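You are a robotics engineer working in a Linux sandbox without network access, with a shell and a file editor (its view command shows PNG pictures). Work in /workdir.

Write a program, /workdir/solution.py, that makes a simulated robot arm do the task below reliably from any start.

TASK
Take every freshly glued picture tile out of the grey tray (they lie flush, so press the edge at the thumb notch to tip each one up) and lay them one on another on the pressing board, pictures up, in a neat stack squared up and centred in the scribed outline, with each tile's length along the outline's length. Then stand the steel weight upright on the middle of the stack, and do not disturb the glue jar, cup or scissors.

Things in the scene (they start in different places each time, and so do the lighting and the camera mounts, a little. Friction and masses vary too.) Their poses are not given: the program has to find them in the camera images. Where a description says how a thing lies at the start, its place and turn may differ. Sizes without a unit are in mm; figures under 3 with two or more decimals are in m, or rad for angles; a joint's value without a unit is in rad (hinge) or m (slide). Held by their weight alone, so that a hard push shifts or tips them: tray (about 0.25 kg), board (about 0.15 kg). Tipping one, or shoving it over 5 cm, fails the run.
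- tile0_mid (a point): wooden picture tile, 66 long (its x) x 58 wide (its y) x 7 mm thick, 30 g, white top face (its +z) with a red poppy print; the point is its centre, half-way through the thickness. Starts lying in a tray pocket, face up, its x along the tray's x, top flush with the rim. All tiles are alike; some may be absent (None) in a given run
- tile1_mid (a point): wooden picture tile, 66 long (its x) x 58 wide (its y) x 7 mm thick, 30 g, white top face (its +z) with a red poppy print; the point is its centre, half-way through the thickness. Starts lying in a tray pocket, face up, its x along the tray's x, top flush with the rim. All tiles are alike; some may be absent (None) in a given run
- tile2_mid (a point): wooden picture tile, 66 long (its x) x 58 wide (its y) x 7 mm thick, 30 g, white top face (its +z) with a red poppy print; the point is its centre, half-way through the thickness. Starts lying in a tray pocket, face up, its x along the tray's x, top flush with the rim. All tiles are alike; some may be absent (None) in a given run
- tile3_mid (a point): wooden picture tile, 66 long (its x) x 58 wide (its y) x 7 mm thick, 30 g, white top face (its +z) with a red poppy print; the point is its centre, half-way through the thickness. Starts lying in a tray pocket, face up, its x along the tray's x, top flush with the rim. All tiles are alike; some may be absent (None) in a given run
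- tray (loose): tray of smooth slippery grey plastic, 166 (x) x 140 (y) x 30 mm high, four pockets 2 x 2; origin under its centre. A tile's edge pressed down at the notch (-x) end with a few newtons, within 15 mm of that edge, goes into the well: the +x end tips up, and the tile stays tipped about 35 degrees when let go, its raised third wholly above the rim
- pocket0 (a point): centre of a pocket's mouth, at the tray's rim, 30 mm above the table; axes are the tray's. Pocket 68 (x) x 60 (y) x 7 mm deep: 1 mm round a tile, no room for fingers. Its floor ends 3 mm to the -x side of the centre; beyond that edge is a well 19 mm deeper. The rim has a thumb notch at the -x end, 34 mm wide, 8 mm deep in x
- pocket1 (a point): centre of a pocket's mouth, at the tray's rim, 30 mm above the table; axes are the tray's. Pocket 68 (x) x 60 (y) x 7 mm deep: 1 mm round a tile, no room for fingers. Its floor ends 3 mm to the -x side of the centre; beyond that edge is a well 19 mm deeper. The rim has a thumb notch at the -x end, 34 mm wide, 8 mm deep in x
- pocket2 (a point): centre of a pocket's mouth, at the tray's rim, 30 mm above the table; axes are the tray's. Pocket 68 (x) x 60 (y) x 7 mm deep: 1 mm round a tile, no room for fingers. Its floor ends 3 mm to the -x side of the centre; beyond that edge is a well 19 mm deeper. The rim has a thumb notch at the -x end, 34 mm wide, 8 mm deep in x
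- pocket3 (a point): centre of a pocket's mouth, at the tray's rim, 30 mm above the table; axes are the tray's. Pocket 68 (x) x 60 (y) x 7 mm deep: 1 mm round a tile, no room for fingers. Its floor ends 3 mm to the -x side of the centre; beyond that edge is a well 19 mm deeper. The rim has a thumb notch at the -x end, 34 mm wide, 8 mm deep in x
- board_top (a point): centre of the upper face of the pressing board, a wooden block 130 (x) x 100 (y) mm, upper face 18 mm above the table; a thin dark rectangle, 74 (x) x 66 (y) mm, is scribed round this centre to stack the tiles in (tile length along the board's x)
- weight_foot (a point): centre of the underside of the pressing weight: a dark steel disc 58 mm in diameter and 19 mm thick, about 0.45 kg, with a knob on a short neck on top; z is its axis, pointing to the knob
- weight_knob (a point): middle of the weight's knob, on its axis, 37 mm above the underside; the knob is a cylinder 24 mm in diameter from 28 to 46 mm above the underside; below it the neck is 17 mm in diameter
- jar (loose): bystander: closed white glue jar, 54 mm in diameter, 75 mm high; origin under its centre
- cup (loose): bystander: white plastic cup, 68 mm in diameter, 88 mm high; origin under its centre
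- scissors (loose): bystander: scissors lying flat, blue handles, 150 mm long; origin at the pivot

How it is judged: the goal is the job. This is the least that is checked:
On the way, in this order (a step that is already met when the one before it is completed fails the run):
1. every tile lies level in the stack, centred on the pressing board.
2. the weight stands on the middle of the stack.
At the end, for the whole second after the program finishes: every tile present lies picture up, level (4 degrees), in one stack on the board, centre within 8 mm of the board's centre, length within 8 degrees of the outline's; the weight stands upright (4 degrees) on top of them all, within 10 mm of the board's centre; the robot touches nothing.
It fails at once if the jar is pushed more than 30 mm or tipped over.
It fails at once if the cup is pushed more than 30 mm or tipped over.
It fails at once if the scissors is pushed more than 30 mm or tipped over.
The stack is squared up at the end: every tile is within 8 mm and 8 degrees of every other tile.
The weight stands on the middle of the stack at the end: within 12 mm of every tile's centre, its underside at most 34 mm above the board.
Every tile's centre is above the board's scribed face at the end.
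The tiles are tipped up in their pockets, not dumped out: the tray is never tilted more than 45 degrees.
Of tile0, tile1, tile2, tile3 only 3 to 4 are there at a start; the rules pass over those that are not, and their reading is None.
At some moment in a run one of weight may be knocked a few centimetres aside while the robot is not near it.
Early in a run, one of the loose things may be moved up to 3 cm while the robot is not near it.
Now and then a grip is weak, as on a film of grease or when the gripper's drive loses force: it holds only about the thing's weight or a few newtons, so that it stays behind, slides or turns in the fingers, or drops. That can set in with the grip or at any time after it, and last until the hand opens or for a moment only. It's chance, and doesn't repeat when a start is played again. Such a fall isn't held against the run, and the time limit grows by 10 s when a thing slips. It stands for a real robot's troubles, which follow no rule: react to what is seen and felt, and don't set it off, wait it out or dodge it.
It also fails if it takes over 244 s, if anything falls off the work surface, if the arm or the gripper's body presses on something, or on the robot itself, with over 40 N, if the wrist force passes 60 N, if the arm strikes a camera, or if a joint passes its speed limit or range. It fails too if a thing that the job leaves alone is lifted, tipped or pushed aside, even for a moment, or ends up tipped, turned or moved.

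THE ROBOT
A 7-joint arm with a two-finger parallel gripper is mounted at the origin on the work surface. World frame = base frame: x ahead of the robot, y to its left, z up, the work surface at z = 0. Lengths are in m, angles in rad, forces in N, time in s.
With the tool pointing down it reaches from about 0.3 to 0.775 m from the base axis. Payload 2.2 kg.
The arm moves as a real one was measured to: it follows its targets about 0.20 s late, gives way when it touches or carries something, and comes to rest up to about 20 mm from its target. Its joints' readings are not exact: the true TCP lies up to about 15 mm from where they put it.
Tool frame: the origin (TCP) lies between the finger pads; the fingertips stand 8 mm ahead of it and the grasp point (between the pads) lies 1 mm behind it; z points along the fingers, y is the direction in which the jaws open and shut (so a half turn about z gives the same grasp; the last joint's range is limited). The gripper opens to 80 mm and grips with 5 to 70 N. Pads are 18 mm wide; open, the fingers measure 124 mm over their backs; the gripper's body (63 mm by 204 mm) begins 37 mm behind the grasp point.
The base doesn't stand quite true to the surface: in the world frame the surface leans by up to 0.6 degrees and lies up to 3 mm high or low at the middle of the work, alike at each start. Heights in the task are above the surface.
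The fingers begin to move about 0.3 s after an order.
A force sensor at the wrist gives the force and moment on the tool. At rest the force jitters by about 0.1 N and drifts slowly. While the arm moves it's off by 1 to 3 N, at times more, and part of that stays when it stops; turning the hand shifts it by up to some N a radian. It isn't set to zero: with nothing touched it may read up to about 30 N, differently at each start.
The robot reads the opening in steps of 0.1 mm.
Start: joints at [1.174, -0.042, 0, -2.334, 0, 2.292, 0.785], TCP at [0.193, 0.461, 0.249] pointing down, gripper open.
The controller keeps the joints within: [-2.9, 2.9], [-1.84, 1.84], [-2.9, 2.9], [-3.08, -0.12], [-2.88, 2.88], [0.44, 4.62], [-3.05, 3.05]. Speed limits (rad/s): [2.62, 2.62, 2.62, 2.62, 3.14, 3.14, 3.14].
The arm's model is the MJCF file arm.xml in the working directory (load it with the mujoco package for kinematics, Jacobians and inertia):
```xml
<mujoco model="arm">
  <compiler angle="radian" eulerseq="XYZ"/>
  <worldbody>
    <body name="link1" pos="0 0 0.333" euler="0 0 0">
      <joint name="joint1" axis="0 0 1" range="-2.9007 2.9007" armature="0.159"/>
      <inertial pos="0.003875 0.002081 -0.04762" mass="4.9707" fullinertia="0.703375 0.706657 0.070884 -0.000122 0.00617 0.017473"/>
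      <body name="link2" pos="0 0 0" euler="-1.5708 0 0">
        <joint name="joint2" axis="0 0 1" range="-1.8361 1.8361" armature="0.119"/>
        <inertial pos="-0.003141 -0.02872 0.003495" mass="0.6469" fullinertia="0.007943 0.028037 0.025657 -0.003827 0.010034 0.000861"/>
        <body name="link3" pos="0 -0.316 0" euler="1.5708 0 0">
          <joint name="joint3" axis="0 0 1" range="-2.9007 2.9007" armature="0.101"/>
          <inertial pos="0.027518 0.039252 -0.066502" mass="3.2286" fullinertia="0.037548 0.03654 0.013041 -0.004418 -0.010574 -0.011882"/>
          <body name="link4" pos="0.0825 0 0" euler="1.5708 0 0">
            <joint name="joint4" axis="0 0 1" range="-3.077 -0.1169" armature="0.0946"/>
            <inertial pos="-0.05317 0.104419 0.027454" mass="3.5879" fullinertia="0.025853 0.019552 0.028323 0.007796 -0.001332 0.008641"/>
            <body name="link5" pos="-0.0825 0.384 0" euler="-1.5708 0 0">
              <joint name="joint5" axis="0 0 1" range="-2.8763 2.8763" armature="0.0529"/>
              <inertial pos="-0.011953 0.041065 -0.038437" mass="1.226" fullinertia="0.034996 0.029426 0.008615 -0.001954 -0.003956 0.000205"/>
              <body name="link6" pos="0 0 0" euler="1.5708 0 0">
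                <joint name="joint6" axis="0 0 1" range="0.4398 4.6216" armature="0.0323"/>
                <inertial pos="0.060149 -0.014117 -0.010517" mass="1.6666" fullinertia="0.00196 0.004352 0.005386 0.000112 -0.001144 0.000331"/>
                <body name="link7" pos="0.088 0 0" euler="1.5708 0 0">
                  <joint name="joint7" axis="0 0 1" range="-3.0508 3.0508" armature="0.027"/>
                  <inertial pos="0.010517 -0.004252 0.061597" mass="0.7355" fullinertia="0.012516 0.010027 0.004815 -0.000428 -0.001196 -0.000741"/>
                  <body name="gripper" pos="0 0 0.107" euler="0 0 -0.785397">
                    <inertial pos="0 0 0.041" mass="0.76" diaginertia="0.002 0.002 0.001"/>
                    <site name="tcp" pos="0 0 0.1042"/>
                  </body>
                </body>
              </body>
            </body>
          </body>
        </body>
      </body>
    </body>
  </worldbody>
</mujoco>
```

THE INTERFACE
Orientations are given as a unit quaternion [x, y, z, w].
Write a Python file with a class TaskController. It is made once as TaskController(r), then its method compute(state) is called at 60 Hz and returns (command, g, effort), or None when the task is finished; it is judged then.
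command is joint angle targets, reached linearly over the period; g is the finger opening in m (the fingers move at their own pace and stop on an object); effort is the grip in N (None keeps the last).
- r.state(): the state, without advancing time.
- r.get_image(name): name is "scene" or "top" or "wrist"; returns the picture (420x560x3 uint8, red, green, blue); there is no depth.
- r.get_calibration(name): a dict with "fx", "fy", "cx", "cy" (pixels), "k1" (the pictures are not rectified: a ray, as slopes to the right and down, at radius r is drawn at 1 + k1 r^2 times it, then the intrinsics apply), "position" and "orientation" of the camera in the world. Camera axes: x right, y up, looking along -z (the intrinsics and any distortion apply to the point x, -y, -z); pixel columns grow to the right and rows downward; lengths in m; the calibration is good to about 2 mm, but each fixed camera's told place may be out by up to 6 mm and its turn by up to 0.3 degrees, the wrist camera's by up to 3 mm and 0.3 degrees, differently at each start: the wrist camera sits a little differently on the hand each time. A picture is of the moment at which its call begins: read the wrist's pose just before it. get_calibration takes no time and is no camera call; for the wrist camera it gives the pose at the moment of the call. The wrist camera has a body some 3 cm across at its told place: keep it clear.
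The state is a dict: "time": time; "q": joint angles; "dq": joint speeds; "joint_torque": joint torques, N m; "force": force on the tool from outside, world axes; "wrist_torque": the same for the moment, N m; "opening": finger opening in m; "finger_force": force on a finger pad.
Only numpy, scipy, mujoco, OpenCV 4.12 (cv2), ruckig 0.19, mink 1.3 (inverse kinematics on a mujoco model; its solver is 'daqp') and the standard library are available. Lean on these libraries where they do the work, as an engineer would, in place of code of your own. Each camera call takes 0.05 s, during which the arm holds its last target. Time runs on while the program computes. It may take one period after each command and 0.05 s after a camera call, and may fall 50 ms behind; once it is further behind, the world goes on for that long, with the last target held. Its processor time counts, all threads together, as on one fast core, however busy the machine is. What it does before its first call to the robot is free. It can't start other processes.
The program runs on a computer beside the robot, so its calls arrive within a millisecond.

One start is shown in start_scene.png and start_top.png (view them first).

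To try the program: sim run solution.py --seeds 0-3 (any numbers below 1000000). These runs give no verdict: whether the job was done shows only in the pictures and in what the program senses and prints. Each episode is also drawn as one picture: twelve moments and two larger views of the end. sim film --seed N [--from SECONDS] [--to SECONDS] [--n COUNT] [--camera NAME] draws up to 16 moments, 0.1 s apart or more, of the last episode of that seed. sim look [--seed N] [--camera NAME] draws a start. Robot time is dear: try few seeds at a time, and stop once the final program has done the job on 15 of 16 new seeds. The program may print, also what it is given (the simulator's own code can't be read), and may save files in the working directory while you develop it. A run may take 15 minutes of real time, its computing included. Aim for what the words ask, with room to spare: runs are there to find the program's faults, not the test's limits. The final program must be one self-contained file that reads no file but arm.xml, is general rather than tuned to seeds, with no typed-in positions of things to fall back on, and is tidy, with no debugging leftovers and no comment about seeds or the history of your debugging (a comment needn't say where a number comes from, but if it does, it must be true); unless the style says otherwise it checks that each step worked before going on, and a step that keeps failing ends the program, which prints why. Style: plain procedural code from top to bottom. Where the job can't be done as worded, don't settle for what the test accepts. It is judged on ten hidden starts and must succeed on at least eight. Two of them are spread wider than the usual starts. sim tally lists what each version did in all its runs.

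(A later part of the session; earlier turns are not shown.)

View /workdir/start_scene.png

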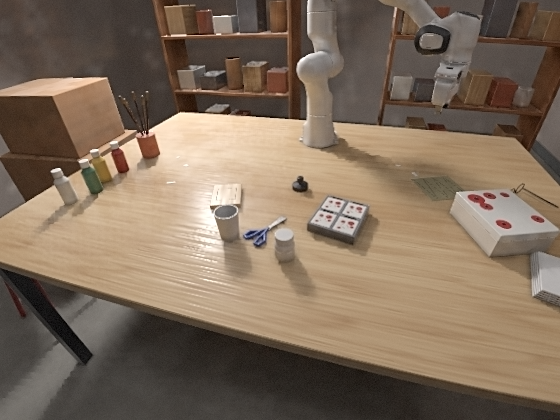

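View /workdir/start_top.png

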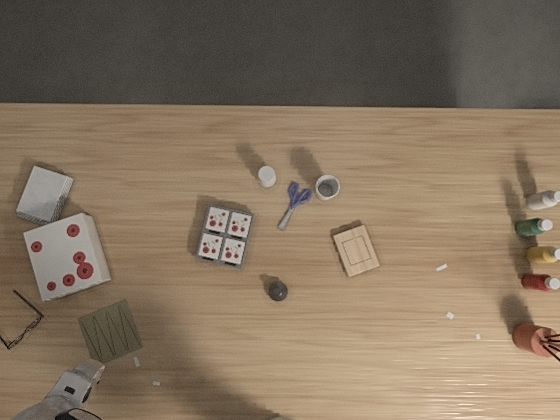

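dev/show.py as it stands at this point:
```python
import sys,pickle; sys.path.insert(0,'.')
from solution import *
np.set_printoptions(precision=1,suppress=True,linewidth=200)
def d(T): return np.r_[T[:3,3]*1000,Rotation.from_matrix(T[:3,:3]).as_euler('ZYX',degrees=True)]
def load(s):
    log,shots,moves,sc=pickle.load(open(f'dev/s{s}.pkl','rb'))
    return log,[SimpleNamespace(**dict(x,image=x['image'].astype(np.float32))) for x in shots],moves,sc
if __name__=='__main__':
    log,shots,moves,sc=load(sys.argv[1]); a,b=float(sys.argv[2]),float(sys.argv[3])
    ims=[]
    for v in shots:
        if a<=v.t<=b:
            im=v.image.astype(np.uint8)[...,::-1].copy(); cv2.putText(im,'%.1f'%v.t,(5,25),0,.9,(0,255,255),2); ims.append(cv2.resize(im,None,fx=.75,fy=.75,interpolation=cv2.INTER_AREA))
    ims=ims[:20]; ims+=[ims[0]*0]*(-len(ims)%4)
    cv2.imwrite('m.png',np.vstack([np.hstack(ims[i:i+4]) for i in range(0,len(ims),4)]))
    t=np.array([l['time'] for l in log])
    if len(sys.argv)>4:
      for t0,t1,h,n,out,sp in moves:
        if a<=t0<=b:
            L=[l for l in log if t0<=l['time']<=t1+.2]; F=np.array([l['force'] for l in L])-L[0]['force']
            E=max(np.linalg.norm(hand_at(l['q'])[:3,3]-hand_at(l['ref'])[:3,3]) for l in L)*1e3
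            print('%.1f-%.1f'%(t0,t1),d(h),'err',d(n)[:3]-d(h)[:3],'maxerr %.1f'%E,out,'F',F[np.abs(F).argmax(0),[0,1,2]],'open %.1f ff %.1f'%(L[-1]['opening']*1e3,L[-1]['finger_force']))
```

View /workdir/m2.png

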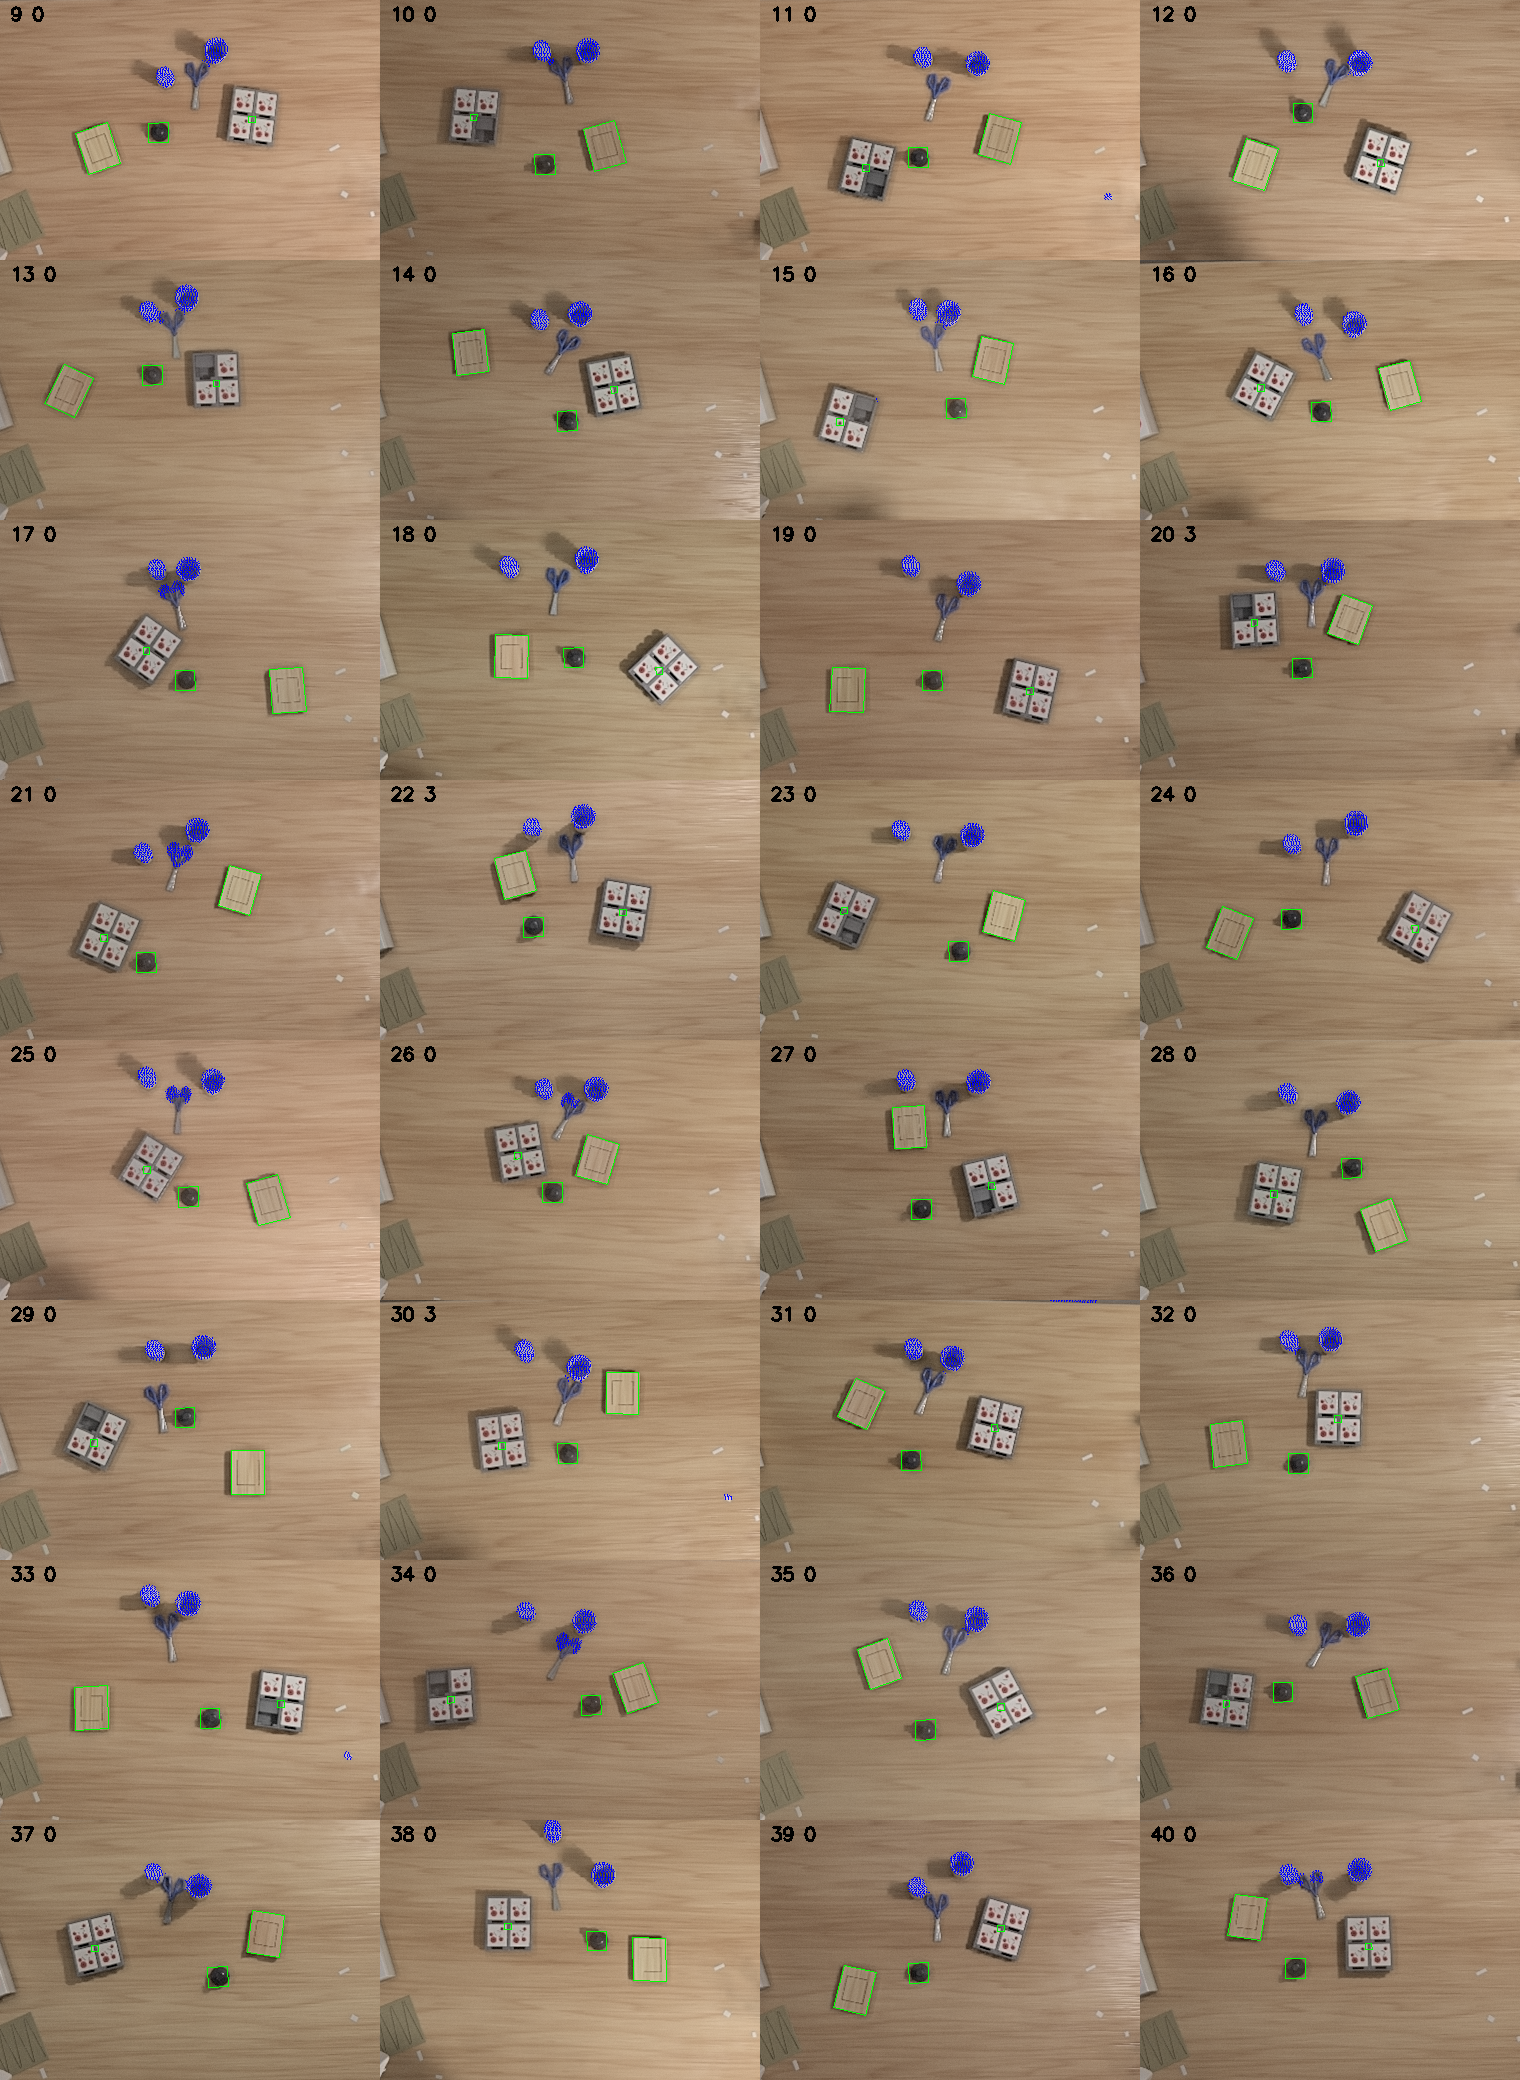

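```bash
cd /workdir; python dev/show.py 21 104 140 m; python -c "
import sys; sys.path.insert(0,'dev')
from show import *
log,shots,moves,sc=load(21)
for n in sc['notes']:
    if n[1] in('weight','held'): print(n)
print(log[-1]['q'])
"
```

View /workdir/m.png

View /workdir/pics/film_4_30.png

```text
104.6-105.4 [ 654.8 -219.8   58.5  -16.9    0.     0. ] err [ 0.3 -0.4  0.1] maxerr 1.4 False F [ 0.6  0.5 -0.9] open 72.0 ff 0.0
105.4-106.5 [ 605.2 -175.5   58.5  -16.9   -0.    -0. ] err [-0.7  0.3  0.7] maxerr 1.4 False F [-0.9 -0.8  0.5] open 72.0 ff 0.0
106.5-109.2 [367.   83.4 191.1   0.  -20.    0. ] err [-1.   0.3  0.1] maxerr 1.6 False F [-1.2  1.4  1.4] open 72.0 ff 0.0
109.2-111.4 [ 494.5 -219.9  191.     0.   -20.     0. ] err [ 0.4 -1.2 -0.2] maxerr 2.1 False F [-1.2  1.5  1.1] open 72.0 ff 0.0
111.4-113.1 [434.2 -17.6 191.    0.  -20.    0. ] err [-0.8 -0.6  0.1] maxerr 2.4 False F [-1.2 -1.4  1.1] open 72.0 ff 0.0
113.1-120.0 [329.3   8.6  90.8   0.  -20.    0. ] err [ 0.4 -0.5  0.3] maxerr 1.7 False F [ 0.6  1.  -1. ] open 72.0 ff 0.0
120.7-129.7 [389.8  22.8  49.7   0.    0.   -0. ] err [0.6 0.1 0.1] maxerr 2.2 False F [-1.5 -1.1 -1.6] open 48.0 ff 0.0
(23.7917, 'held', [552.2, 136.7, 57.8, -22.2, 1.7, 1.8], [0.4, -0.2, -0.5, 0.0, 1.6, 1.8], np.float64(0.8))
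(25.6917, 'held', [603.7, -180.8, 57.1, -17.2, -0.0, 0.0], [0.2, 0.1, 0.1, -0.0, -0.1, -0.0], np.float64(0.84))
(52.775, 'held', [479.2, 170.6, 56.9, -19.8, 3.1, 0.1], [1.7, 0.0, -1.6, 2.3, 2.9, 0.1], np.float64(0.72))
(54.8083, 'held', [605.7, -176.1, 57.9, -16.9, 0.1, 0.0], [-0.1, 0.0, -0.1, -0.0, 0.1, 0.0], np.float64(0.77))
(75.2083, 'held', [582.2, 198.2, 57.2, -22.0, 2.5, 0.1], [1.2, -0.1, -1.2, 0.4, 2.4, 0.1], np.float64(0.81))
(77.2583, 'held', [605.5, -176.0, 58.1, -16.9, 0.0, 0.0], [-0.0, 0.1, -0.0, 0.0, -0.0, 0.0], np.float64(0.81))
(99.7917, 'held', [509.9, 232.4, 57.5, -22.4, 1.9, 0.5], [1.7, -0.1, -1.0, 0.0, 1.8, 0.5], np.float64(0.83))
(101.975, 'held', [605.6, -176.0, 58.0, -16.9, 0.1, 0.0], [-0.1, 0.0, -0.1, 0.0, 0.1, 0.0], np.float64(0.85))
(109.2417, 'weight', [385.6, 32.8, 1.3, -0.0, 0.0, 0.0], [-1.4, 2.8, -0.3, -0.0, 0.0, 0.0], np.float64(0.35))
(113.1083, 'weight', [384.9, 15.2, -9.4, -0.0, -0.0, 0.0], [-0.3, -2.3, -11.0, -0.0, -0.0, 0.0], np.float64(0.94))
(120.0083, 'weight', [389.8, 22.8, -5.3, 0.0, 0.0, -0.0], [2.0, -5.4, -7.0, 0.0, 0.0, -0.0], np.float64(0.92))
[ 1.8 -0.7 -1.9 -2.6 -1.3  2.4  1.7]
```

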